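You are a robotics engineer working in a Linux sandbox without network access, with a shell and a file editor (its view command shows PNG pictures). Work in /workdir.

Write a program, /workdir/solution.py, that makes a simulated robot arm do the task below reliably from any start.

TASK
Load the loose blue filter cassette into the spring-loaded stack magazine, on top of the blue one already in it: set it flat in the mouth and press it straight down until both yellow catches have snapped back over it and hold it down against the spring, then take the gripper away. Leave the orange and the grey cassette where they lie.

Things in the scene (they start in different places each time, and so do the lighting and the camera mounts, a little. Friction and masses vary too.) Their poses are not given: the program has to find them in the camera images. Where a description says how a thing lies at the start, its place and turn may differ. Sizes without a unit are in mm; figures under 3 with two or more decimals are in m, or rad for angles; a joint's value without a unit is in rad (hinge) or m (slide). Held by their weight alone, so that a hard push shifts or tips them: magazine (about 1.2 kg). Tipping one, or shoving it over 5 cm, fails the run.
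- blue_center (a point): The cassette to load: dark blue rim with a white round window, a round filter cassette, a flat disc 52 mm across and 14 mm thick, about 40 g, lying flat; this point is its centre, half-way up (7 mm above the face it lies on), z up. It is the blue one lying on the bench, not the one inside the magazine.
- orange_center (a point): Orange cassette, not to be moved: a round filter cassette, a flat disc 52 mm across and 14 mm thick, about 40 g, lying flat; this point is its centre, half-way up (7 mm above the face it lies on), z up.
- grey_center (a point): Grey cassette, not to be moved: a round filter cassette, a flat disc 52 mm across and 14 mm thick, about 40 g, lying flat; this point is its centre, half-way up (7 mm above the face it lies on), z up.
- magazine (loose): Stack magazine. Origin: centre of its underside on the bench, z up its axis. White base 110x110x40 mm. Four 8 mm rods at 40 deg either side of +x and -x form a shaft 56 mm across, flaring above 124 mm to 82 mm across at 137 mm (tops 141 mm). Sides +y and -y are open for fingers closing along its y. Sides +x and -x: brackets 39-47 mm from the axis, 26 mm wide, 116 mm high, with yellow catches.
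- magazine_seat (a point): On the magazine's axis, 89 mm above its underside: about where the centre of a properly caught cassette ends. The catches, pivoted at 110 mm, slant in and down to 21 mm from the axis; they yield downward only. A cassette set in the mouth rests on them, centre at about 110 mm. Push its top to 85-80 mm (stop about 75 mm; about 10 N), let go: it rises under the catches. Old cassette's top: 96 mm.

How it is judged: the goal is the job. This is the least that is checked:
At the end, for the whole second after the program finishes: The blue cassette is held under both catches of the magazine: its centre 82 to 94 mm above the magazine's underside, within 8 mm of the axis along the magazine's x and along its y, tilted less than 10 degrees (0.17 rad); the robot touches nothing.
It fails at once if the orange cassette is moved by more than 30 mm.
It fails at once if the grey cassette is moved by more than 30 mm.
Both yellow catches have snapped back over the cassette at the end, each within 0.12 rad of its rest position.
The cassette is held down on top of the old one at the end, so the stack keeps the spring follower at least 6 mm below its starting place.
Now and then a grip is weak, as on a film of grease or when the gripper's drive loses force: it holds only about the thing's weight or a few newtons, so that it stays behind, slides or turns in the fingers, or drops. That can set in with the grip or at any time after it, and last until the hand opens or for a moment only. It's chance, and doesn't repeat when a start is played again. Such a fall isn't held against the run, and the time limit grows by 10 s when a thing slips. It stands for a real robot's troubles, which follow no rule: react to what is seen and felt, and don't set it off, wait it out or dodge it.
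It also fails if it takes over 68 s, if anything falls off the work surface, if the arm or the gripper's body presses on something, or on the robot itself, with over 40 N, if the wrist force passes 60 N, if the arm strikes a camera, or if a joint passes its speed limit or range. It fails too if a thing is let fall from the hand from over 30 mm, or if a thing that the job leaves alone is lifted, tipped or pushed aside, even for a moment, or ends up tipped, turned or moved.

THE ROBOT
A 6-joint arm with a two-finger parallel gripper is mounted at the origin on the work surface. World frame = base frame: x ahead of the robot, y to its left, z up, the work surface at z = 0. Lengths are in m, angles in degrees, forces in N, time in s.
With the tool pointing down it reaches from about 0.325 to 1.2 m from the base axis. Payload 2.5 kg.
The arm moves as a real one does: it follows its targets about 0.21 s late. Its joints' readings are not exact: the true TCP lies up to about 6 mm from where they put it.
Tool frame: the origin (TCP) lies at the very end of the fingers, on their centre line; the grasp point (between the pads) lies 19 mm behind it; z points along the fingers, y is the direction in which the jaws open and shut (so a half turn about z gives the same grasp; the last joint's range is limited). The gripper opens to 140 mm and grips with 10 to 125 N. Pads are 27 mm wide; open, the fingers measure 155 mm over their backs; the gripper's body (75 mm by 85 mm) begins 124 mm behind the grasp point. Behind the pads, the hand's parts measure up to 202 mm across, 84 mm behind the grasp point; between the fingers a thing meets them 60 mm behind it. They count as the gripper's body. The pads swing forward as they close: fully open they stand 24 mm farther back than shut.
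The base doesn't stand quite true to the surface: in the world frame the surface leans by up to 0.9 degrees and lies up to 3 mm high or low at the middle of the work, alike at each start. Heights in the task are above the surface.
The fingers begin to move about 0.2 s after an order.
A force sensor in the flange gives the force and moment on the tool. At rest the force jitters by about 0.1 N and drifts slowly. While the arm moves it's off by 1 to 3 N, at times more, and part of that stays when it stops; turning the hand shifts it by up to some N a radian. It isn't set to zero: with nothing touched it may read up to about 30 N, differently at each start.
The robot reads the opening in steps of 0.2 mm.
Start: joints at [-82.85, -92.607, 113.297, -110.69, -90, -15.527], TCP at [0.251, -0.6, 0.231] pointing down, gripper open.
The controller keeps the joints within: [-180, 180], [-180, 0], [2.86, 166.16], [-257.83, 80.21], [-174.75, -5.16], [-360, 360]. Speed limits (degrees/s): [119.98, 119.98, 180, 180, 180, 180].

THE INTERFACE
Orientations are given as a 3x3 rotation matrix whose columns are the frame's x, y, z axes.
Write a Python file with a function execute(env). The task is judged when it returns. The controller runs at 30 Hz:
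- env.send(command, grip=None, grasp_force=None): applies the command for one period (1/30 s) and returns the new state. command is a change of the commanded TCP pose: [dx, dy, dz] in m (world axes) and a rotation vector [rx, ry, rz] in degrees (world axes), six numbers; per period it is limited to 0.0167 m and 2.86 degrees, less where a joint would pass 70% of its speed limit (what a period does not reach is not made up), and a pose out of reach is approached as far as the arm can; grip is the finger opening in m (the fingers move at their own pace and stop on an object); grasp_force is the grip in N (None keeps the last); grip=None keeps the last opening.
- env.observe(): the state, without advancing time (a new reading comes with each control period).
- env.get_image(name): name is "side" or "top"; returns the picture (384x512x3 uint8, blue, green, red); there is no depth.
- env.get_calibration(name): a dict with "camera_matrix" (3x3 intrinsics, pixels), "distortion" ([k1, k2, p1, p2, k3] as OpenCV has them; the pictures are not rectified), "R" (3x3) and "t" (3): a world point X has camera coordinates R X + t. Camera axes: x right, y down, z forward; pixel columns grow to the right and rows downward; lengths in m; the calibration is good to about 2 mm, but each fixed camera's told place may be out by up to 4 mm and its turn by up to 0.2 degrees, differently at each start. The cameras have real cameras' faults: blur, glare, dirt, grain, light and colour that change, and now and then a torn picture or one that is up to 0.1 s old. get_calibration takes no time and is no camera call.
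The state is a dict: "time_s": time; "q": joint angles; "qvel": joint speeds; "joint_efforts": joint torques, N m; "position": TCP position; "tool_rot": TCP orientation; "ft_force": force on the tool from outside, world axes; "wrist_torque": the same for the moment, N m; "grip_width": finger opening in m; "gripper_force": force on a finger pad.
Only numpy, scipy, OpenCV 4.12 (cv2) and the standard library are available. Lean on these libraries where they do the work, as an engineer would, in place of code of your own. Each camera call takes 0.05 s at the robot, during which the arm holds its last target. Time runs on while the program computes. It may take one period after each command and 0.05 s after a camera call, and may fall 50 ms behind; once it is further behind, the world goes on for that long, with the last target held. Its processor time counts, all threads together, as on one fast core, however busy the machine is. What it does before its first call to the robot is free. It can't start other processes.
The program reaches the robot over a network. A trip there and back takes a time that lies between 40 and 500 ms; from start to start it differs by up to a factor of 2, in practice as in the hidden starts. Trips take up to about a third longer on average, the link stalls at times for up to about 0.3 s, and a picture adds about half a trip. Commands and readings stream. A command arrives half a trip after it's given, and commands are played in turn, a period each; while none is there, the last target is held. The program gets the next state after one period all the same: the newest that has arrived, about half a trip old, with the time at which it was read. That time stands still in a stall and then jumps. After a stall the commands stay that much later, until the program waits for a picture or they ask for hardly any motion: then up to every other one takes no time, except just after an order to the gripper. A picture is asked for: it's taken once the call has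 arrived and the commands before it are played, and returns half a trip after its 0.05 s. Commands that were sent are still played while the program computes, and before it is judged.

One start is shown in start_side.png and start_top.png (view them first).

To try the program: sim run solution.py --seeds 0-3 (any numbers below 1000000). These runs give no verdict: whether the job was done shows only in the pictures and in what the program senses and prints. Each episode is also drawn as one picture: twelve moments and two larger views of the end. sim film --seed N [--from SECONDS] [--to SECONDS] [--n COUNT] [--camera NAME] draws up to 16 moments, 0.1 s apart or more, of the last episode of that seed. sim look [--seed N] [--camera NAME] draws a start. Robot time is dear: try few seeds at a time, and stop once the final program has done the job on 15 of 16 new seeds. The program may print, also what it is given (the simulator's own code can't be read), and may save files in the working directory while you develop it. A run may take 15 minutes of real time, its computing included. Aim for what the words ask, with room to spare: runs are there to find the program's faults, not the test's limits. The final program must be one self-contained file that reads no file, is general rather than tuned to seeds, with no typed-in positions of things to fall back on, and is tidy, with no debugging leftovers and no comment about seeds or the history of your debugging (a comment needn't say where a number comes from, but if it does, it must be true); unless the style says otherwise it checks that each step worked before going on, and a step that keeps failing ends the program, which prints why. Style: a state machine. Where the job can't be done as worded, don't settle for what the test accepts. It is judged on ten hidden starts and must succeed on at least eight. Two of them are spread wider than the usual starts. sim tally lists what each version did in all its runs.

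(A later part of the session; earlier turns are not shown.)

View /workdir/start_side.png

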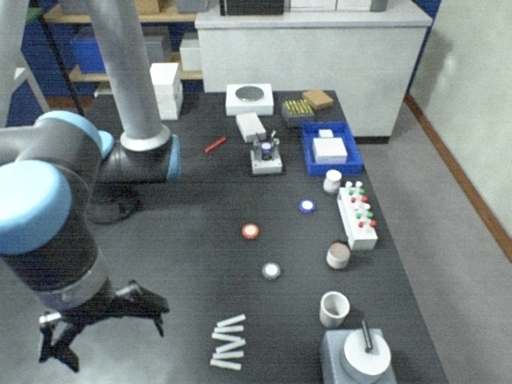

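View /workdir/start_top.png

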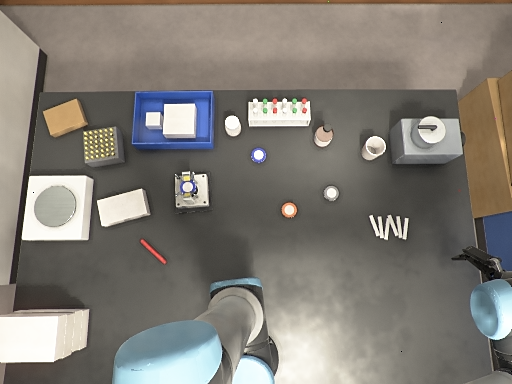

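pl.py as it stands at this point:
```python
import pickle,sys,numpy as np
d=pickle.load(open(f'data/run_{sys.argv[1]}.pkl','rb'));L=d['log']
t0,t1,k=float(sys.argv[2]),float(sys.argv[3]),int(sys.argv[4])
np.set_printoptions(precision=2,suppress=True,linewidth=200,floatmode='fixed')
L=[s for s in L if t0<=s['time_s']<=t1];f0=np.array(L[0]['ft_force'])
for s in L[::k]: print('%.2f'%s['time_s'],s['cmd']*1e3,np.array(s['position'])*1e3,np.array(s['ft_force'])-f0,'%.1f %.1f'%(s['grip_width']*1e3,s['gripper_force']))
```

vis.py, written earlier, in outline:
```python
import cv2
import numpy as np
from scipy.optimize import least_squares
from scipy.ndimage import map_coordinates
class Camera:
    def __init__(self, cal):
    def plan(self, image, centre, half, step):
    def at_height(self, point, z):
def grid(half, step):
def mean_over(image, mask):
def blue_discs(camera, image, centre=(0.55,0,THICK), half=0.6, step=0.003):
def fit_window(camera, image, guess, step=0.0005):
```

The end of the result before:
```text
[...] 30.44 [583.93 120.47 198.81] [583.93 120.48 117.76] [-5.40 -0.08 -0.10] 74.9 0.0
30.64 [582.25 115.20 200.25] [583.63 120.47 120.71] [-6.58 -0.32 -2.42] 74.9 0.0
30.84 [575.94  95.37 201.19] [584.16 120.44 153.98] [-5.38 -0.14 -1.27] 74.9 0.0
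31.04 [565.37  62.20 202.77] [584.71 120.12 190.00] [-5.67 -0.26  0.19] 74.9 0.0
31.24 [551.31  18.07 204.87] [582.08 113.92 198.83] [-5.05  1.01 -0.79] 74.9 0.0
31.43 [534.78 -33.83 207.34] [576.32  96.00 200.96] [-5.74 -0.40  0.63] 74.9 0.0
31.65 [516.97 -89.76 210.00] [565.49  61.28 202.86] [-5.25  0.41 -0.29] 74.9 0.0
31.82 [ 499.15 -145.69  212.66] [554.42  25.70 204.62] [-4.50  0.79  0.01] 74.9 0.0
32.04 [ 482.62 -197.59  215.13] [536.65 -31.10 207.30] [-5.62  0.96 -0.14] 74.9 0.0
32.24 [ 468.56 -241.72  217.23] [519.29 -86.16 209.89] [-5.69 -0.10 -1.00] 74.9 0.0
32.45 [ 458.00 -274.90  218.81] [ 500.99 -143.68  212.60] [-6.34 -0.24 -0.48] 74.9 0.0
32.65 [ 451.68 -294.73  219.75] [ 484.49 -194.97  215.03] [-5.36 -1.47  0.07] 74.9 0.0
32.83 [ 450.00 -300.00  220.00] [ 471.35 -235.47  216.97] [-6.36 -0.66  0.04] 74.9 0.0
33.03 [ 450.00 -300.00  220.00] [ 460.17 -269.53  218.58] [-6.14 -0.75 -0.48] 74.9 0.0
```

```bash
cd /workdir; python3 pl.py 6629 9.7 10.5 1; python3 pl.py 6629 11.1 11.5 1; cat > im.py <<'E'
from vis import *
import pickle,sys
d=pickle.load(open(f'data/run_{sys.argv[1]}.pkl','rb'));L=d['log']
np.set_printoptions(precision=1,suppress=True)
cam={n:Camera(c) for n,c in d['cal'].items()};out=[]
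for n,k,im in d['im']:
    if k==0: continue
    p=L[k-1]['cmd']+[0,0,.014]
    if k==len(L): p=np.array([.584,.1205,.096])
    uv=cv2.projectPoints(p[None],cv2.Rodrigues(cam[n].R)[0],cam[n].t,cam[n].K,cam[n].dist)[0].ravel()
    out.append(cv2.resize(cv2.getRectSubPix(im,(64,64),tuple(uv)),None,fx=6,fy=6,interpolation=cv2.INTER_CUBIC))
    q,r,e=fit_window(cam[n],im.astype('f4'),p);q,r,e=fit_window(cam[n],im.astype('f4'),q);print(n,(q-p)*1e3,r,e)
while len(out)%4:out.append(out[0]*0)
cv2.imwrite('c.png',np.vstack([np.hstack(out[i:i+4]) for i in range(0,len(out),4)]))
E
python3 im.py 6629
```

View /workdir/c.png

```text
9.71 [ 472.24 -124.14   -8.30] [ 472.24 -124.15   -7.59] [0.00 0.00 0.00] 78.1 0.0
9.74 [ 472.24 -124.14   -8.35] [ 472.25 -124.15   -7.63] [-0.47 -0.02  0.22] 78.1 0.0
9.78 [ 472.24 -124.14   -8.40] [ 472.25 -124.15   -7.68] [-0.21 -0.31  0.39] 78.1 0.0
9.82 [ 472.24 -124.14   -8.45] [ 472.24 -124.15   -7.75] [ 0.12 -0.07  0.20] 78.1 0.0
9.84 [ 472.24 -124.14   -8.50] [ 472.25 -124.15   -7.78] [ 0.16 -0.34  0.54] 78.1 0.0
9.88 [ 472.24 -124.14   -8.55] [ 472.25 -124.15   -7.83] [ 0.02 -0.01  0.36] 78.1 0.0
9.90 [ 472.24 -124.14   -8.60] [ 472.25 -124.16   -7.87] [-0.13  0.01  0.43] 78.1 0.0
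9.93 [ 472.24 -124.14   -8.65] [ 472.26 -124.16   -7.91] [-0.56  0.12  1.90] 78.1 0.7
9.97 [ 472.24 -124.14   -8.70] [ 472.27 -124.16   -7.95] [-1.24  0.42  3.80] 78.1 1.7
10.01 [ 472.24 -124.14   -5.70] [ 472.29 -124.18   -7.97] [-1.93  1.32  6.79] 78.1 3.1
10.04 [ 472.24 -124.14   -5.63] [ 472.30 -124.20   -7.99] [-2.88  2.11  8.99] 78.1 4.2
10.07 [ 472.24 -124.14   -5.43] [ 472.31 -124.19   -8.01] [-3.59  2.78 11.25] 78.1 5.2
10.10 [ 472.24 -124.14   -5.10] [ 472.33 -124.21   -8.01] [-3.88  3.23 12.88] 78.1 6.1
10.15 [ 472.24 -124.14   -4.67] [ 472.35 -124.21   -8.04] [-4.70  4.46 15.93] 78.1 7.7
10.18 [ 472.24 -124.14   -4.17] [ 472.37 -124.22   -8.05] [-5.12  4.80 17.69] 78.1 8.6
10.21 [ 472.24 -124.14   -3.61] [ 472.36 -124.22   -8.08] [-6.07  5.62 19.70] 78.1 9.7
10.24 [ 472.24 -124.14   -3.04] [ 472.39 -124.23   -8.08] [-6.76  6.17 22.36] 78.1 10.8
10.28 [ 472.24 -124.14   -2.48] [ 472.41 -124.25   -8.09] [-7.48  6.57 24.49] 78.1 12.0
10.32 [ 472.24 -124.14   -1.97] [ 472.41 -124.25   -8.07] [-7.27  6.31 22.55] 78.1 11.1
10.34 [ 472.24 -124.14   -1.54] [ 472.33 -124.18   -7.97] [-3.37  2.70  7.82] 78.1 3.8
10.37 [ 472.24 -124.14   -1.22] [ 472.27 -124.14   -7.81] [-0.56 -0.18  0.28] 78.1 0.0
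10.39 [ 472.24 -124.14   -1.02] [ 472.26 -124.13   -7.56] [-0.09  0.44 -0.41] 78.1 0.0
10.43 [ 472.24 -124.14   -0.95] [ 472.25 -124.14   -7.16] [0.39 0.35 0.34] 78.1 0.0
10.46 [ 472.24 -124.14   -0.95] [ 472.26 -124.15   -6.74] [ 0.23  0.66 -0.19] 78.1 0.0
10.49 [ 472.24 -124.14   -0.95] [ 472.25 -124.15   -6.33] [-0.01  0.55 -0.38] 78.1 0.0
11.10 [ 472.24 -124.14   -0.95] [ 472.25 -124.15   -1.02] [0.00 0.00 0.00] 78.1 0.0
11.15 [ 472.24 -124.14   -0.95] [ 472.26 -124.15   -0.98] [-0.08  0.29 -0.41] 78.1 0.0
11.18 [ 472.24 -124.14   -0.95] [ 472.25 -124.14   -0.97] [-0.04  0.32 -0.21] 78.1 0.0
11.22 [ 472.24 -124.14   -0.95] [ 472.25 -124.16   -0.97] [-0.39  0.45 -0.76] 75.6 0.0
11.25 [ 472.24 -124.14   -0.95] [ 472.25 -124.15   -0.95] [-0.11  0.10 -0.43] 68.2 0.0
11.26 [ 472.24 -124.14   -0.95] [ 472.25 -124.15   -0.95] [-0.28 -0.03 -0.30] 66.0 0.0
11.28 [ 472.24 -124.14   -0.95] [ 472.22 -124.15   -0.96] [-0.07  0.38 -0.64] 59.8 0.0
11.35 [ 472.24 -124.14   -0.95] [ 472.57 -124.35   -0.66] [-3.55  3.71 11.67] 48.9 38.9
11.37 [ 472.24 -124.14   -0.95] [ 472.58 -124.33   -0.65] [-3.58  2.66  9.20] 48.9 38.8
11.40 [ 472.24 -124.14   -0.95] [ 472.56 -124.34   -0.64] [-3.04  2.45  9.51] 48.9 38.8
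11.44 [ 472.24 -124.14   -0.95] [ 472.56 -124.33   -0.63] [-2.76  2.39  8.78] 48.9 38.8
11.47 [ 472.24 -124.14   -0.95] [ 472.56 -124.32   -0.63] [-2.96  2.52  8.67] 48.9 38.8
side [ 2.  -1.6  0. ] 19.01186030827863 0.4522597764973615
side [ 1.9 -0.6  0. ] 19.388360425683974 0.4645752832994551
side [ 1.6 -3.9  0. ] 19.377531352777364 0.5659777197028748
top [ 5.8 -1.   0. ] 18.20245346190461 1.91799926272278
side [ 6.2 -1.4  0. ] 13.85867970647807 2.522286513598226
top [ 2.  -0.3  0. ] 15.582239109233305 2.870047947770591
side [7.  2.3 0. ] 13.304720424499727 2.1222433341386404
side [-6.3  8.7  0. ] 19.830077113934703 1.7395838596368776
top [7.2 1.9 0. ] 17.597853655820128 0.4147286479053587
```

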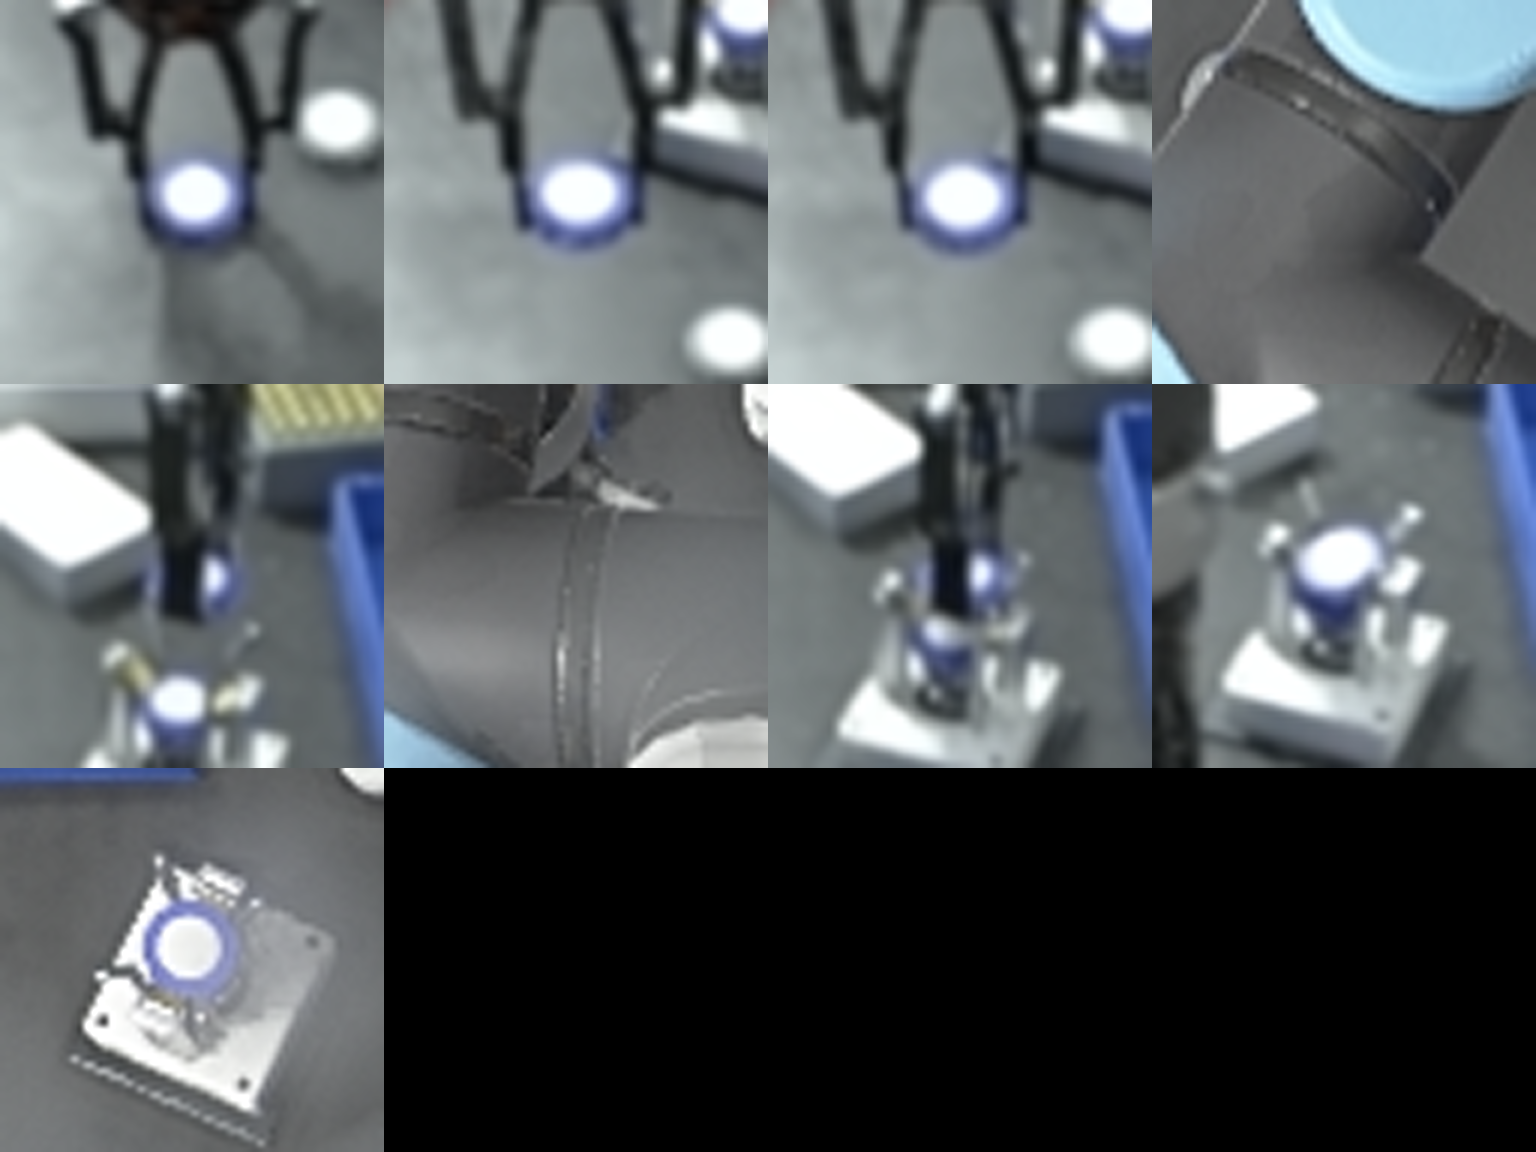

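```bash
cd /workdir; cat > t2.py <<'E'
from vis import *
import pickle,glob
np.set_printoptions(precision=1,suppress=True)
out=[];o2=[]
def fit2(camera,image,guess):
    step=.0005;half=0.03
    centre=np.array(guess,float)
    angles=np.arange(48)*np.pi/24
    rays=np.column_stack([np.cos(angles),np.sin(angles)])
    radii=np.arange(0.009,0.0255,0.00025)
    for _ in range(3):
        plan=camera.plan(image,centre,half,step)
        light=cv2.GaussianBlur(plan[...,1]+plan[...,2],(0,0),0.001/step)
        pts=(rays[:,None,:]*radii[None,:,None]+half)/step
        prof=map_coordinates(light,[pts[...,1],pts[...,0]],order=1)
        drop=-np.gradient(prof,axis=1)
        w=np.maximum(drop-0.5*drop.max(1,keepdims=True),0)+1e-9
        edge=rays*((w@radii)/w.sum(1))[:,None]
        fit=least_squares(lambda p:(np.hypot(*(edge-p[:2]/1e3).T)*1e3-p[2]),[0,0,WINDOW*1e3],loss='soft_l1',f_scale=0.5)
        centre[:2]+=fit.x[:2]/1e3
    v=cv2.resize(plan.clip(0,255).astype('u1'),None,fx=3,fy=3)
    for e in edge: cv2.circle(v,tuple(((e+half)/step*3+1).astype(int)),2,(0,0,255),-1)
    return centre,fit.x[2],np.median(abs(fit.fun)),v
for f in sorted(glob.glob('data/cap*.pkl')):
    d=pickle.load(open(f,'rb'));cam=Camera(d['cal']['top']);sc=Camera(d['cal']['side']);im=np.median(d['top'],axis=0).astype('f4');si=d['side'][0].astype('f4')
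    fs=blue_discs(cam,im)
    zz=[]
    for (s,p),z in zip(fs,(THICK,HELD_TOP)):
        q=fit2(cam,im,cam.at_height(p,z))[0]
        g=blue_discs(sc,si,q,.07,.002)
        p2,r,e,v=fit2(sc,si,g[0][1] if g else q)
        A=np.column_stack([q-cam.place,-(p2-sc.place)]);t=np.linalg.lstsq(A,sc.place-cam.place,rcond=None)[0]
        X=cam.place+t[0]*A[:,0];Y=sc.place-t[1]*A[:,1];zz.append(X)
        print(round(g[0][0]) if g else None,q*1e3,(p2-q)*1e3,'r %.1f e %.2f'%(r,e),'dz %.1f gap %.1f'%((X[2]-z)*1e3,(Y-X)[0]*1e3))
    print('    ddz',round((zz[1][2]-zz[0][2])*1e3-82,1))
    out.append(v)
cv2.imwrite('c.png',np.vstack([np.hstack(out[i:i+4]) for i in range(0,8,4)]))
E
python3 t2.py
```

View /workdir/c.png

```text
43 [ 583.  -259.5   14. ] [1.3 1.3 0. ] r 17.7 e 0.26 dz 1.0 gap 1.4
None [584.6 127.5  96. ] [ 0.2 -2.6  0. ] r 17.2 e 0.99 dz -2.4 gap -0.2
    ddz -3.5
53 [ 685.3 -131.2   14. ] [  3.8 -10.9   0. ] r 19.5 e 0.50 dz -13.8 gap 2.2
None [625.  276.7  96. ] [  4.4 -16.7   0. ] r 19.1 e 1.09 dz -16.9 gap 2.2
    ddz -3.1
None [ 463.7 -210.8   14. ] [ 0.5 -1.3  0. ] r 21.8 e 0.71 dz -1.6 gap 0.3
None [494.9 288.5  96. ] [-1.2 -7.8  0. ] r 21.6 e 0.56 dz -6.4 gap -2.1
    ddz -4.8
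42 [ 512.2 -142.1   14. ] [-1.8  2.6  0. ] r 20.3 e 0.57 dz 3.4 gap -1.3
None [440.3 330.8  96. ] [-0.5 -6.1  0. ] r 20.2 e 1.62 dz -5.1 gap -1.3
    ddz -8.5
52 [ 537.1 -278.4   14. ] [-1.4  3.3  0. ] r 18.5 e 0.48 dz 4.3 gap -0.8
None [552.9 253.1  96. ] [-2.7 -4.6  0. ] r 19.9 e 1.48 dz -3.1 gap -3.1
    ddz -7.4
36 [538.5  14.2  14. ] [ 0.4 -4.1  0. ] r 18.5 e 0.67 dz -4.5 gap -0.1
None [596.  287.2  96. ] [  0.6 -12.6   0. ] r 18.4 e 0.96 dz -11.5 gap -0.4
    ddz -7.0
68 [ 492.9 -294.9   14. ] [1.8 5.4 0. ] r 18.1 e 0.20 dz 5.9 gap 2.5
None [496.5 264.6  96. ] [ 5.  -5.6  0. ] r 16.9 e 0.58 dz -6.6 gap 4.1
    ddz -12.5
20 [ 472.2 -124.1   14. ] [-5.2 -2.3  0. ] r 21.2 e 0.75 dz -0.9 gap -5.3
None [583.9 120.5  96. ] [-6.2 -6.1  0. ] r 20.0 e 1.76 dz -3.1 gap -6.4
    ddz -2.2
```

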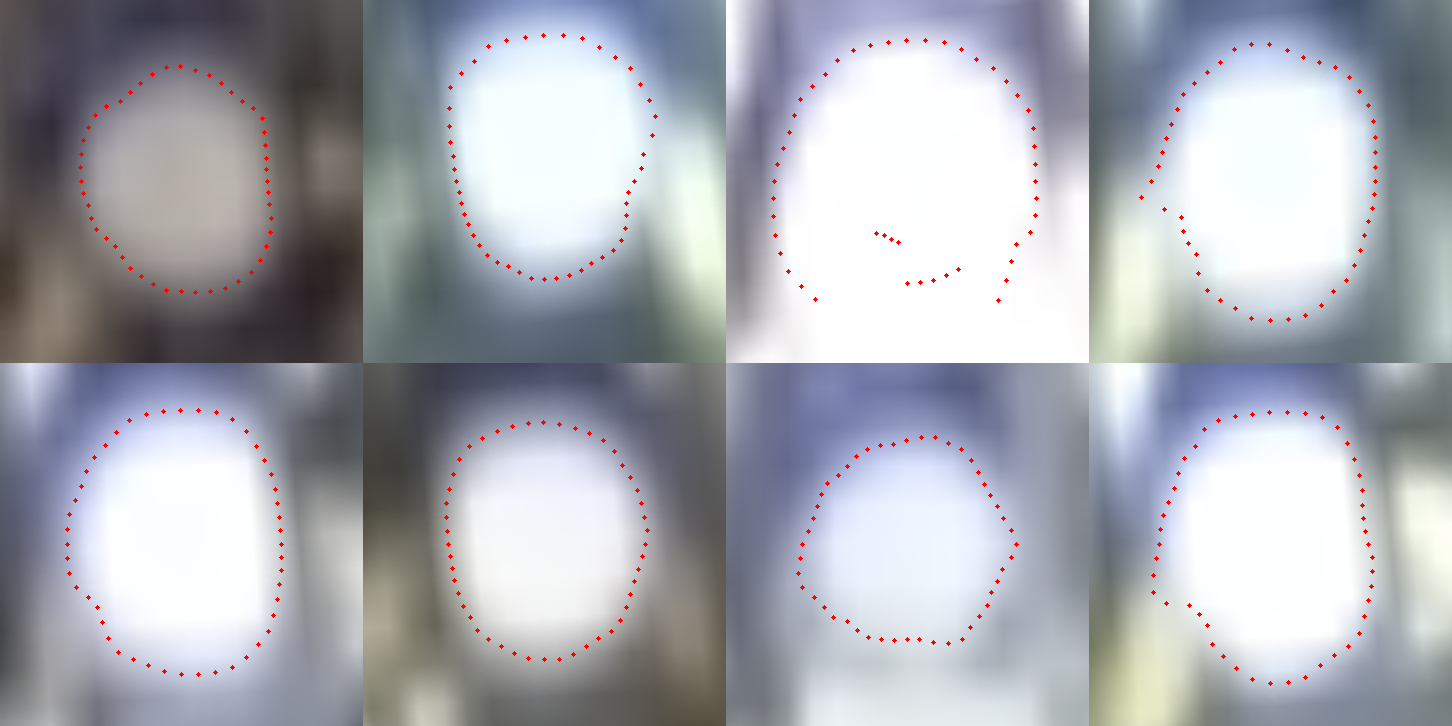

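```bash
cd /workdir; cat > solution.py <<'E'
"""Load the loose blue filter cassette into the spring-loaded stack magazine.

A state machine:

    SURVEY -> REACH -> GRASP -> SIGHT -> SET_IN -> PRESS -> PARK -> SURVEY -> done

The top camera finds the cassette and the magazine.  The bench height is felt with the
finger tips.  Beside the magazine the side camera sights the held cassette before and
after a half turn of the hand, which separates the arm's own error from the cassette's
offset in the fingers.  The cassette is set in the mouth and pressed down with the shut
fingers, to a depth counted from where the spring is felt.  Any mishap leads through
PARK back to SURVEY, which goes on from whatever the cameras then show.

Lengths are in m, angles in rad, forces in N.
"""
from collections import Counter, namedtuple

import cv2
import numpy as np
from scipy.ndimage import map_coordinates
from scipy.optimize import least_squares

RATE = 30.0
TIME_LIMIT = 68.0
MAX_TRIES = 3

# Cassette and magazine; the magazine's heights count from its underside.
RADIUS = 0.026
THICKNESS = 0.014
WINDOW_RADIUS = 0.017
CAUGHT_TOP = 0.096
CATCH_HEIGHT = 0.104
MOUTH_BOTTOM = 0.103
PRESSED_TOP = 0.0825
ROD_TOP = 0.141
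MAGAZINE_RADIUS = 0.050
MAX_LEAN = np.radians(0.9)

# Hand.
PICK_OPENING = 0.084
RELEASE_OPENING = 0.068
GRIP_FORCE = 40.0
TIP_CLEARANCE = 0.0025
TOUCH_START = 0.009
TRAVEL_HEIGHT = 0.190
CARRY_HEIGHT = 0.158

UP = np.array([0.0, 0.0, 1.0])

Magazine = namedtuple("Magazine", "top yaw")  # top: centre of the old cassette's upper face
Window = namedtuple("Window", "centre stretch")


class Abort(Exception):
    """The job can't be carried on."""


def level(xy, z=0.0):
    return np.array([xy[0], xy[1], z])


def turned(xy, angle):
    c, s = np.cos(angle), np.sin(angle)
    return np.array([c * xy[0] - s * xy[1], s * xy[0] + c * xy[1]])


def bearing(vector):
    return np.arctan2(vector[1], vector[0])


def nearest_half_turn(yaw, near):
    """The yaw that gives the same grasp and lies closest to `near`."""
    return yaw + np.pi * np.round((near - yaw) / np.pi)


def tip_setback(opening):
    """How far the finger tips stand behind the TCP: an arc that reaches 24 mm at 140 mm."""
    return 0.1 * (1.0 - np.sqrt(1.0 - (opening / 0.2 - 0.049) ** 2))


# ---------------------------------------------------------------------------- vision

def grid(half, step):
    n = int(round(half / step))
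    axis = np.arange(-n, n + 1) * step
    return np.meshgrid(axis, axis)


def mean_over(image, mask):
    return cv2.filter2D(image, -1, (mask / mask.sum()).astype(np.float32))


class Camera:
    def __init__(self, env, name):
        calibration = env.get_calibration(name)
        self.env, self.name = env, name
        self.matrix = np.array(calibration["camera_matrix"], float)
        self.distortion = np.array(calibration["distortion"], float)
        self.R = np.array(calibration["R"], float)
        self.t = np.array(calibration["t"], float).ravel()
        self.place = -self.R.T @ self.t

    def picture(self, count=1):
        """The median of `count` pictures; that of three is rid of a torn one."""
        shots = [self.env.get_image(self.name) for _ in range(count)]
        return np.median(shots, axis=0).astype(np.float32)

    def plan(self, image, centre, half, step):
        """Resample onto a level square about `centre`: columns along x, rows along y."""
        n = int(round(half / step))
        corner = centre - level([n * step, n * step])
        to_camera = np.column_stack([self.R[:, :2] * step, self.R @ corner + self.t])
        maps = cv2.initUndistortRectifyMap(self.matrix, self.distortion, np.linalg.inv(to_camera),
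                                           np.eye(3), (2 * n + 1, 2 * n + 1), cv2.CV_32FC1)
        return cv2.remap(image, *maps, cv2.INTER_LINEAR, borderMode=cv2.BORDER_REPLICATE)

    def at_height(self, point, z):
        """The point at height z that is seen in the same pixel as `point`."""
        ray = point - self.place
        return self.place + ray * (z - self.place[2]) / ray[2]

    def footprint(self, z):
        """Where the optical axis meets height z."""
        return self.at_height(self.place + self.R[2], z)


def triangulate(camera_a, point_a, camera_b, point_b):
    """The closest points of two lines of sight, one on each."""
    ray_a, ray_b = point_a - camera_a.place, point_b - camera_b.place
    s, t = np.linalg.lstsq(np.column_stack([ray_a, -ray_b]), camera_b.place - camera_a.place,
                           rcond=None)[0]
    return camera_a.place + s * ray_a, camera_b.place + t * ray_b


def ring_contrasts(plan, step):
    """Per pixel: how much lighter a window there is than its rim, and how much bluer the rim."""
    b, g, r = cv2.split(plan)
    light = (g + r) / 2
    blue = b - light
    x, y = grid(0.042, step)
    rho, phi = np.hypot(x, y), np.arctan2(y, x)
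    window, outside = rho < 0.013, (rho > 0.032) & (rho < 0.042)
    arcs = [(rho > 0.019) & (rho < RADIUS) & (np.cos(phi - k * np.pi / 3) > 0.5) for k in range(6)]
    rim_light = np.sort([mean_over(light, arc) for arc in arcs], axis=0)[-2]
    rim_blue = np.sort([mean_over(blue, arc) for arc in arcs], axis=0)[1]
    return (mean_over(light, window) - rim_light,
            rim_blue - np.maximum(mean_over(blue, window), mean_over(blue, outside)))


def fit_window(camera, image, guess):
    """Fit the edge of a cassette's white window in the level plane through `guess`."""
    half, step = 0.030, 0.0005
    angles = np.linspace(0, 2 * np.pi, 48, endpoint=False)
    rays = np.column_stack([np.cos(angles), np.sin(angles)])
    radii = np.arange(0.009, 0.0255, 0.00025)
    samples = (rays[:, None, :] * radii[None, :, None] + half) / step
    terms = np.column_stack([rays, np.ones_like(angles), np.cos(2 * angles), np.sin(2 * angles)])
    centre = np.array(guess, float)
    for _ in range(3):
        plan = camera.plan(image, centre, half, step)
        light = cv2.GaussianBlur(plan[..., 1] + plan[..., 2], (0, 0), 0.001 / step)
        fall = -np.gradient(map_coordinates(light, [samples[..., 1], samples[..., 0]], order=1), axis=1)
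        weight = np.maximum(fall - 0.5 * fall.max(axis=1, keepdims=True), 0) + 1e-9
        edge_mm = 1e3 * (weight @ radii) / weight.sum(axis=1)
        fit = least_squares(lambda p: terms @ p - edge_mm, [0, 0, 1e3 * WINDOW_RADIUS, 0, 0],
                            jac=lambda p: terms, loss="soft_l1", f_scale=0.5)
        centre[:2] += fit.x[:2] / 1e3
    radius_mm, misfit_mm = fit.x[2], np.percentile(np.abs(fit.fun), 80)
    if not 13.5 < radius_mm < 23.0 or misfit_mm > 1.3 or np.hypot(*fit.x[:2]) > 0.7:
        return None
    return Window(centre, np.hypot(*fit.x[3:]) / radius_mm)


def window_near(camera, image, guess, reach):
    """The cassette window within `reach` of `guess`, if there is one."""
    half, step = reach + 0.030, 0.002
    lighter, _ = ring_contrasts(camera.plan(image, guess, half, step), step)
    x, y = grid(half, step)
    best = np.argmax(np.where(np.hypot(x, y) <= reach, lighter, -np.inf))
    if lighter.flat[best] < 12:
        return None
    return fit_window(camera, image, guess + level([x.flat[best], y.flat[best]]))


def steady_window(camera, guess, reach):
    """Take pictures until two of them agree on the window near `guess`."""
    seen = []
    for _ in range(4):
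        window = window_near(camera, camera.picture(), guess, reach)
        if window is None:
            continue
        for other in seen:
            if np.linalg.norm(other.centre - window.centre) < 0.0012:
                return Window((other.centre + window.centre) / 2, (other.stretch + window.stretch) / 2)
        seen.append(window)
    return None


def blue_cassettes(camera, image):
    """Window centres of the blue cassettes in view, as if on the bench, the clearest first."""
    half, step = 0.6, 0.003
    centre = camera.footprint(THICKNESS)
    lighter, bluer = ring_contrasts(camera.plan(image, centre, half, step), step)
    score = np.sqrt(np.maximum(lighter, 0) * np.maximum(bluer, 0))
    peaks = np.flatnonzero((score == cv2.dilate(score, np.ones((13, 13)))) & (score > 12))
    x, y = grid(half, step)
    found = []
    for k in sorted(peaks, key=lambda k: -score.flat[k])[:6]:
        window = fit_window(camera, image, centre + level([x.flat[k], y.flat[k]]))
        if window is not None and window.stretch < 0.12:
            found.append((window.centre, score.flat[k]))
    return found


def find_catches(camera, image, top):
    """Yaw of the pair of yellow catches round the cassette at `top`, and how yellow they are."""
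    half, step = 0.040, 0.001
    b, g, r = cv2.split(camera.plan(image, level(top, top[2] + CATCH_HEIGHT - CAUGHT_TOP), half, step))
    x, y = grid(half, step)
    band = (np.hypot(x, y) > 0.027) & (np.hypot(x, y) < 0.037)
    yellow = (np.minimum(g, r) - b)[band]
    yaws = np.linspace(-np.pi, np.pi, 180, endpoint=False)
    sectors = np.cos(np.arctan2(y, x)[band] - yaws[:, None]) > np.cos(0.27)
    profile = np.maximum(sectors @ (yellow - np.median(yellow)) / sectors.sum(axis=1), 0)
    both = np.sqrt(profile[:90] * profile[90:])
    weight = np.maximum(both - both.max() / 2, 0)
    return np.angle(weight @ np.exp(2j * yaws[:90])) / 2, both.max()


def clutter_near(camera, image, centre, half):
    """Bench positions (x, y) near `centre` that don't look like bare bench."""
    step = 0.004
    plan = camera.plan(image, level(centre), half + 0.06, step)
    plan = cv2.GaussianBlur(plan, (0, 0), 1.0).clip(0, 255).astype(np.uint8)
    differs = cv2.absdiff(plan, cv2.medianBlur(plan, 51)).max(axis=2) > 25
    x, y = grid(half + 0.06, step)
    differs &= np.hypot(x, y) < half
    return np.column_stack([x[differs], y[differs]]) + centre[:2]


def roomiest_yaw(cassette, clutter, magazine):
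    """The hand's yaw that keeps the fingers and their links farthest from other things."""
    others = clutter - cassette[:2]
    others = others[np.hypot(*others.T) > RADIUS + 0.012]
    tower = (magazine.top - cassette)[None, :2]

    def gap(points, yaw, half_x, half_y):
        along, across = np.abs(turned(points.T, -yaw))
        return np.hypot(np.maximum(along - half_x, 0), np.maximum(across - half_y, 0))

    def cost(yaw):
        fingers = np.exp(-gap(others, yaw, 0.014, PICK_OPENING / 2 + 0.010) / 0.008).sum()
        links = np.exp(-gap(others, yaw, 0.020, 0.085) / 0.010).sum()
        rods = np.exp(-(gap(tower, yaw, 0.020, 0.085) - MAGAZINE_RADIUS) / 0.010).sum()
        return fingers + 0.1 * links + 30 * rods + 0.02 * np.cos(yaw) ** 2

    return min(np.radians(np.arange(-180, 0, 5)), key=cost)


def sighting_spot(cassette, clutter, magazine):
    """A place near the magazine, on the cassette's side, with bare bench below it."""
    towards = bearing(cassette - magazine.top)
    spots = [magazine.top[:2] + turned([distance, 0], towards + swing)
             for distance in (0.14, 0.17, 0.20) for swing in np.radians([0, -20, 20, -40, 40])]
    spots = [spot for spot in spots if np.hypot(*spot) > 0.40] or [cassette[:2]]
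    others = clutter[np.hypot(*(clutter - cassette[:2]).T) > RADIUS + 0.012]
    return min(spots, key=lambda spot: np.exp(-(np.hypot(*(others - spot).T) / 0.04) ** 2).sum())


# ---------------------------------------------------------------------------- motion

class Arm:
    """Streams commands with the tool pointing down and keeps track of the commanded pose."""

    def __init__(self, env):
        self.env = env
        self.state = env.observe()
        self.target = self.position
        self.yaw = bearing(np.array(self.state["tool_rot"])[:, 0])

    @property
    def position(self):
        return np.array(self.state["position"], float)

    @property
    def force(self):
        return np.array(self.state["ft_force"], float)

    @property
    def time(self):
        return self.state["time_s"]

    @property
    def holding(self):
        return abs(self.state["grip_width"] - 2 * RADIUS) < 0.008

    def step(self, shift=(0.0, 0.0, 0.0), turn=0.0, **grip):
        self.state = self.env.send([*shift, 0.0, 0.0, np.degrees(turn)], **grip)
        self.target = self.target + shift
        self.yaw += turn

    def move(self, goal, yaw=None, speed=0.42):
        """Move smoothly to `goal`, on an arc round the base; `speed` is the peak."""
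        start, start_yaw = self.target, self.yaw
        turn = 0.0 if yaw is None else yaw - start_yaw
        polar = [np.array([np.hypot(*p[:2]), bearing(p), p[2]]) for p in (start, goal)]
        change = polar[1] - polar[0]
        length = np.linalg.norm(change * [1, max(polar[0][0], polar[1][0]), 1])
        cruise = max(length / speed, abs(turn) / 1.45, abs(change[1]) / 1.1, abs(turn - change[1]) / 1.9)
        ramp = int(RATE * np.clip(cruise, 0.15, 0.35))
        rates = np.convolve(np.ones(int(RATE * cruise) + 1), np.hanning(ramp + 2)[1:-1])
        for share in np.cumsum(rates) / rates.sum():
            radius, azimuth, z = polar[0] + share * change
            self.step(level(turned([radius, 0], azimuth), z) - self.target,
                      start_yaw + share * turn - self.yaw)

    def rise_to(self, z, speed=0.3):
        self.move(level(self.target, z), speed=speed)

    def settle(self, tolerance=0.0004):
        """Wait until the arm has arrived where it was sent."""
        for _ in range(int(2.5 * RATE)):
            heading = bearing(np.array(self.state["tool_rot"])[:, 0])
            if (np.linalg.norm(self.position - self.target) < tolerance
                    and np.cos(heading - self.yaw) > np.cos(0.02)):
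                return
            self.step()
        raise Abort("the arm does not get to where it is sent")

    def mean_force(self, count=5):
        readings = []
        for _ in range(count):
            self.step()
            readings.append(self.force)
        return np.mean(readings, axis=0)

    def creep(self, z, speed, lead, stop):
        """Go down to z, never commanding more than `lead` beyond the last reading, which
        bounds the overshoot whatever the link does.  True if `stop()` came first."""
        for _ in range(int(RATE * (3.0 + 3 * abs(self.target[2] - z) / speed))):
            if stop():
                return True
            if self.position[2] < z + 0.0005:
                return False
            lowest = max(z, self.position[2] - lead, self.target[2] - speed / RATE)
            self.step(UP * min(lowest - self.target[2], 0.0))
        return True

    def back_off(self, z):
        """Command height z at once, to take the load off a contact."""
        self.step(UP * np.clip(z - self.target[2], 0.0, 0.012))

    def fingers(self, opening, force=GRIP_FORCE):
        """Order an opening and wait until the fingers have reached it or stopped on something."""
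        self.step(grip=opening, grasp_force=force)
        before, ordered, recent = self.state["grip_width"], self.time, []
        while self.time < ordered + 2.0:
            last = self.time
            self.step()
            width = self.state["grip_width"]
            if self.time > last:
                recent = recent[-3:] + [width]
            stopped = len(recent) == 4 and np.ptp(recent) < 0.0005 and abs(width - before) > 0.004
            if stopped or abs(width - opening) < 0.002:
                return


# ---------------------------------------------------------------------------- the job

class Loader:
    """Each state is a method that returns the next state, or None when the job is done."""

    def __init__(self, env):
        self.arm = Arm(env)
        self.top, self.side = Camera(env, "top"), Camera(env, "side")
        self.home = self.arm.target
        self.tries = Counter()
        self.deadline = TIME_LIMIT
        self.magazine = None
        self.cassette = None      # the loose cassette's window, as the top camera has it
        self.side_view = None     # the same as the side camera has it, or None
        self.clutter = None
        self.bench_z = None       # TCP height at which the shut fingers touch the bench
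        self.seat_z = None        # TCP height of the magazine's underside
        self.rise = 0.0           # how much higher the bench is at the magazine
        self.axis = None          # TCP (x, y) over the magazine's axis
        self.in_hand = np.zeros(2)
        self.pressed = False

    def run(self):
        state = self.survey
        while state is not None:
            self.tries[state.__name__] += 1
            if self.tries[state.__name__] > MAX_TRIES + (state in (self.survey, self.park)):
                raise Abort(f"step '{state.__name__}' keeps failing")
            print(f"{self.arm.time:5.1f} s  {state.__name__}")
            state = state()

    def slipped(self, how):
        print(f"the cassette {how}")
        self.deadline = TIME_LIMIT + 10.0
        return self.park

    def survey(self):
        """Find the magazine and the loose cassette, and choose how to go on."""
        image = self.top.picture(3)
        loose = []
        magazine, best = None, 12.0
        for centre, score in blue_cassettes(self.top, image):
            top = self.top.at_height(centre, CAUGHT_TOP)
            yaw, yellow = find_catches(self.top, image, top)
            if yellow > best:
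                magazine, best = Magazine(top, yaw), yellow
            elif score > 30:
                loose.append(centre)
        if self.magazine is None or (magazine is not None and not self.pressed and self.axis is None):
            self.magazine = magazine
        if self.magazine is None:
            print("no magazine in sight")
            return self.survey
        loose = [c for c in loose
                 if np.linalg.norm(self.top.at_height(c, CAUGHT_TOP) - self.magazine.top) > 0.03]
        if loose:
            self.cassette = loose[0]
            middle = (self.cassette + self.magazine.top) / 2
            self.clutter = clutter_near(self.top, image, middle,
                                        np.linalg.norm(self.cassette - middle) + 0.15)
            self.measure_heights()
            return self.reach
        if self.axis is None:
            print("no loose blue cassette in sight")
            return self.survey
        print("DBG", magazine, best, self.magazine)
        if self.pressed and magazine is not None:
            print("the cassette is held under both catches")
            return None
        return self.press

    def measure_heights(self):
        """Triangulate both windows to learn how the bench leans between them."""
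        image = self.side.picture(3)
        loose = window_near(self.side, image, self.cassette, 0.024)
        self.side_view = None if loose is None else loose.centre
        self.rise = 0.0
        if loose is None:
            return
        old = window_near(self.side, image, self.magazine.top, 0.024)
        if old is not None:
            low = triangulate(self.top, self.cassette, self.side, loose.centre)[0]
            high = triangulate(self.top, self.magazine.top, self.side, old.centre)[0]
            limit = MAX_LEAN * np.hypot(*(high - low)[:2])
            self.rise = np.clip(high[2] - low[2] - (CAUGHT_TOP - THICKNESS), -limit, limit)
            print("DBG rise", high[2] - low[2] - 0.082, self.rise)

    def reach(self):
        """Put the open fingers round the cassette and feel for the bench."""
        arm = self.arm
        spot = self.cassette
        if self.side_view is not None:
            spot = spot + 0.4 * (self.side_view - spot)
        yaw = nearest_half_turn(roomiest_yaw(self.cassette, self.clutter, self.magazine), arm.yaw)
        arm.step(grip=PICK_OPENING, grasp_force=GRIP_FORCE)
        arm.move(level(spot, TRAVEL_HEIGHT), yaw)
        setback = tip_setback(PICK_OPENING)
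        arm.rise_to(THICKNESS + 0.014 - setback)
        arm.settle(0.002)
        zero = arm.mean_force(3)

        def touched():
            return arm.state["gripper_force"] > 0.5 or arm.force[2] - zero[2] > 3.5

        if (arm.creep(TOUCH_START - setback, 0.025, 0.012, touched)
                or not arm.creep(-0.016 - setback, 0.0022, 0.001, touched)):
            arm.back_off(arm.position[2] + 0.010)
            print("the bench is not where it should be")
            return self.park
        self.bench_z = arm.position[2] + setback
        arm.back_off(self.bench_z + TIP_CLEARANCE - tip_setback(2 * RADIUS))
        print("DBG bench", np.round(self.cassette * 1e3), round(self.bench_z * 1e3, 1), np.degrees(yaw))
        return self.grasp

    def grasp(self):
        """Grip the cassette by its rim and lift it."""
        arm = self.arm
        arm.settle(0.001)
        arm.fingers(0.0)
        if not arm.holding:
            print("the fingers did not close on the cassette")
            return self.park
        self.grasp_z = arm.target[2]
        arm.rise_to(self.grasp_z + CARRY_HEIGHT)
        return self.sight if arm.holding else self.slipped("stayed behind")

    def sight(self):
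        """Measure the held cassette against the magazine, before and after a half turn."""
        arm = self.arm
        spot = level(sighting_spot(self.cassette, self.clutter, self.magazine), arm.target[2])
        seen_top, seen_side = self.cassette, self.cassette
        if self.side_view is not None:
            seen_top, seen_side = triangulate(self.top, self.cassette, self.side, self.side_view)
        guess = level(spot, seen_side[2] + CARRY_HEIGHT)
        first = nearest_half_turn(bearing(spot - self.side.place), arm.yaw)
        windows = []
        for yaw in (first, first - np.pi * np.sign(first)):
            arm.move(spot, yaw)
            if arm.holding:
                arm.settle(0.001)
                windows.append(steady_window(self.side, guess, 0.030))
                arm.step()
            if not arm.holding:
                return self.slipped("dropped")
        print("DBG win", [None if w is None else (np.round((w.centre - guess) * 1e3, 1), round(w.stretch, 2)) for w in windows])

        top = self.top.at_height(self.magazine.top, seen_top[2] + CAUGHT_TOP - THICKNESS + self.rise)
        self.seat_z = self.bench_z + self.rise
        if any(window is None for window in windows):
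            self.axis, self.in_hand = self.magazine.top[:2], np.zeros(2)
            return self.set_in
        arm_error = (windows[0].centre + windows[1].centre) / 2 - guess
        self.in_hand = turned((windows[0].centre - windows[1].centre)[:2] / 2, -first)
        self.axis = (top + seen_side - seen_top - arm_error)[:2]
        print("DBG corr", np.round((self.axis - self.magazine.top[:2]) * 1e3, 1), np.round(self.in_hand * 1e3, 1))
        return self.set_in

    def set_in(self):
        """Lower the cassette into the mouth, giving way to the rods, and let go of it."""
        arm = self.arm
        yaw = nearest_half_turn(self.magazine.yaw, arm.yaw)
        offset = turned(self.in_hand, yaw)
        level_z = self.grasp_z + self.rise
        arm.move(level(self.axis - offset, arm.target[2]), yaw)
        arm.rise_to(level_z + ROD_TOP)
        for _ in range(6):
            arm.settle()
            zero = arm.mean_force()
            stopped = arm.creep(level_z + MOUTH_BOTTOM, 0.016, 0.008,
                                lambda: np.linalg.norm(arm.force - zero) > 4.0 or not arm.holding)
            if not arm.holding:
                return self.slipped("dropped over the magazine")
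            height, push = arm.position[2] - level_z, arm.force - zero
            print("DBG set", stopped, height, push)
            if not stopped or height < MOUTH_BOTTOM + 0.010:
                arm.fingers(RELEASE_OPENING)
                return self.press
            arm.back_off(arm.position[2] + 0.004)
            push = (push + arm.mean_force(6) - zero)[:2]
            self.axis = self.axis + 0.002 * push / np.linalg.norm(push)
            arm.move(level(self.axis - offset, arm.target[2]))
        raise Abort("the cassette does not go into the mouth")

    def press(self):
        """Push the cassette down past the catches with the shut fingers."""
        arm = self.arm
        yaw = nearest_half_turn(self.magazine.yaw, arm.yaw)
        if np.hypot(*(arm.target[:2] - self.axis)) > 0.02:
            arm.move(level(self.axis, TRAVEL_HEIGHT), yaw)
        arm.rise_to(self.seat_z + 0.130)
        arm.move(level(self.axis, arm.target[2]))
        arm.settle(0.003)
        arm.fingers(0.0)
        zero = arm.mean_force()
        print("DBG seat", self.seat_z, arm.time)
        arm.creep(self.seat_z + 0.090, 0.012, 0.007, lambda: arm.force[2] - zero[2] > 18)
        arm.creep(self.seat_z + 0.070, 0.003, 0.0015, lambda: arm.force[2] - zero[2] > 16)
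        arm.back_off(arm.position[2] + 0.003)
        arm.rise_to(self.seat_z + 0.125, 0.025)
        self.pressed = True
        return self.park

    def park(self):
        """Take the hand up and out of the cameras' way."""
        arm = self.arm
        arm.rise_to(TRAVEL_HEIGHT)
        arm.move(self.home, speed=0.48)
        arm.settle(0.05)
        return self.survey


def execute(env):
    try:
        Loader(env).run()
    except Abort as reason:
        print(f"stopped: {reason}")
E
cat > t3.py <<'E'
from solution import *
import pickle,glob,time
np.set_printoptions(precision=1,suppress=True)
class E:
    def __init__(s,c):s.c=c
    def get_calibration(s,n):return s.c[n]
out=[]
def go(cam,im,side=None):
    t=time.time();f=blue_cassettes(cam,im);t=time.time()-t
    r=[(c,s,*find_catches(cam,im,cam.at_height(c,.096))) for c,s in f]
    print([(round(float(s)),round(y)) for c,s,_,y in r],round(t,2))
    m=max(r,key=lambda a:a[3]);m=Magazine(cam.at_height(m[0],.096),m[2]);c=r[0][0]
    if side:
        for p in (c,m.top):
            w=window_near(*side,p,.024);print('    ',None if w is None else ((w.centre-p)*1e3,round(w.stretch,2)))
    mid=(c+m.top)/2;t=time.time();cl=clutter_near(cam,im,mid,np.linalg.norm(c-mid)+.15);yaw=roomiest_yaw(c,cl,m);sp=sighting_spot(c,cl,m)
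    v=cam.plan(im,level(c),.2,.0017).clip(0,255).astype('u1');n=v.shape[0]//2;P=lambda p:tuple((n+(np.array(p[:2])-c[:2])/.0017).astype(int))
    for p in cl: cv2.circle(v,P(p),0,(0,255,0))
    for hx,hy in((.014,.052),(.02,.085)): cv2.polylines(v,[np.array([P(c[:2]+turned([a*hx,b*hy],yaw)) for a,b in((1,1),(1,-1),(-1,-1),(-1,1))])],True,(0,0,255))
    cv2.circle(v,P(sp),15,(0,255,255));out.append(v)
for f in sorted(glob.glob('data/cap*.pkl')):
    d=pickle.load(open(f,'rb'));cam=Camera(E(d['cal']),'top')
    go(cam,np.median(d['top'],axis=0).astype('f4'),(Camera(E(d['cal']),'side'),d['side'][0].astype('f4')))
for k in range(3,27): go(cam,cv2.imread(f'pics/look_{k}.png').astype('f4'))
cv2.imwrite('c.png',np.vstack([np.hstack(out[i:i+8]) for i in range(0,32,8)]))
E
python3 t3.py
```

View /workdir/c.png

```text
[(97, 0), (45, 45)] 0.24
     (array([1.3, 1.3, 0. ]), np.float64(0.01))
     (array([-0. , -2.6,  0. ]), np.float64(0.1))
[(89, 0), (58, 30)] 0.18
     (array([  3.9, -10.9,   0. ]), np.float64(0.04))
     (array([  4. , -18.9,   0. ]), np.float64(0.14))
[(102, 0), (53, 39)] 0.22
     (array([ 0.6, -1. ,  0. ]), np.float64(0.06))
     None
[(96, 0), (61, 47)] 0.2
     (array([-1.7,  2.5,  0. ]), np.float64(0.04))
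     (array([-0.6, -5.8,  0. ]), np.float64(0.13))
[(95, 0), (55, 51)] 0.22
     (array([-1.4,  3.3,  0. ]), np.float64(0.04))
     (array([-3.1, -4.6,  0. ]), np.float64(0.12))
[(96, 0), (42, 36)] 0.31
     (array([ 0.4, -4.2,  0. ]), np.float64(0.05))
     (array([  0.8, -12.7,   0. ]), np.float64(0.1))
[(96, 4), (58, 52)] 0.2
     (array([1.8, 5.4, 0. ]), np.float64(0.02))
     (array([ 4.9, -5.7,  0. ]), np.float64(0.02))
[(105, 0), (32, 29)] 0.21
     (array([-4.9, -2.1,  0. ]), np.float64(0.06))
     None
[(100, 0), (59, 44)] 0.19
[(97, 0), (57, 53)] 0.19
[(94, 1), (57, 41)] 0.17
[(90, 0), (32, 45)] 0.17
[(96, 0), (61, 53)] 0.21
[(64, 0)] 0.2
[(95, 0), (66, 30)] 0.21
[(101, 0), (41, 46)] 0.18
[(88, 0), (56, 45)] 0.21
[(88, 0), (53, 54)] 0.22
[(89, 0), (60, 40)] 0.17
[(83, 0), (63, 40)] 0.21
[(97, 0), (51, 37)] 0.19
[(93, 0), (69, 38)] 0.18
[(93, 0), (59, 56)] 0.22
[(76, 2), (40, 25)] 0.18
[(75, 0), (38, 40)] 0.22
[(94, 0), (57, 41)] 0.25
[(81, 0), (38, 33)] 0.24
[(89, 0), (45, 54)] 0.19
[(93, 0), (59, 51)] 0.19
[(94, 0), (52, 33)] 0.21
[(90, 0), (35, 25)] 0.21
[(69, 0), (50, 49)] 0.21
```

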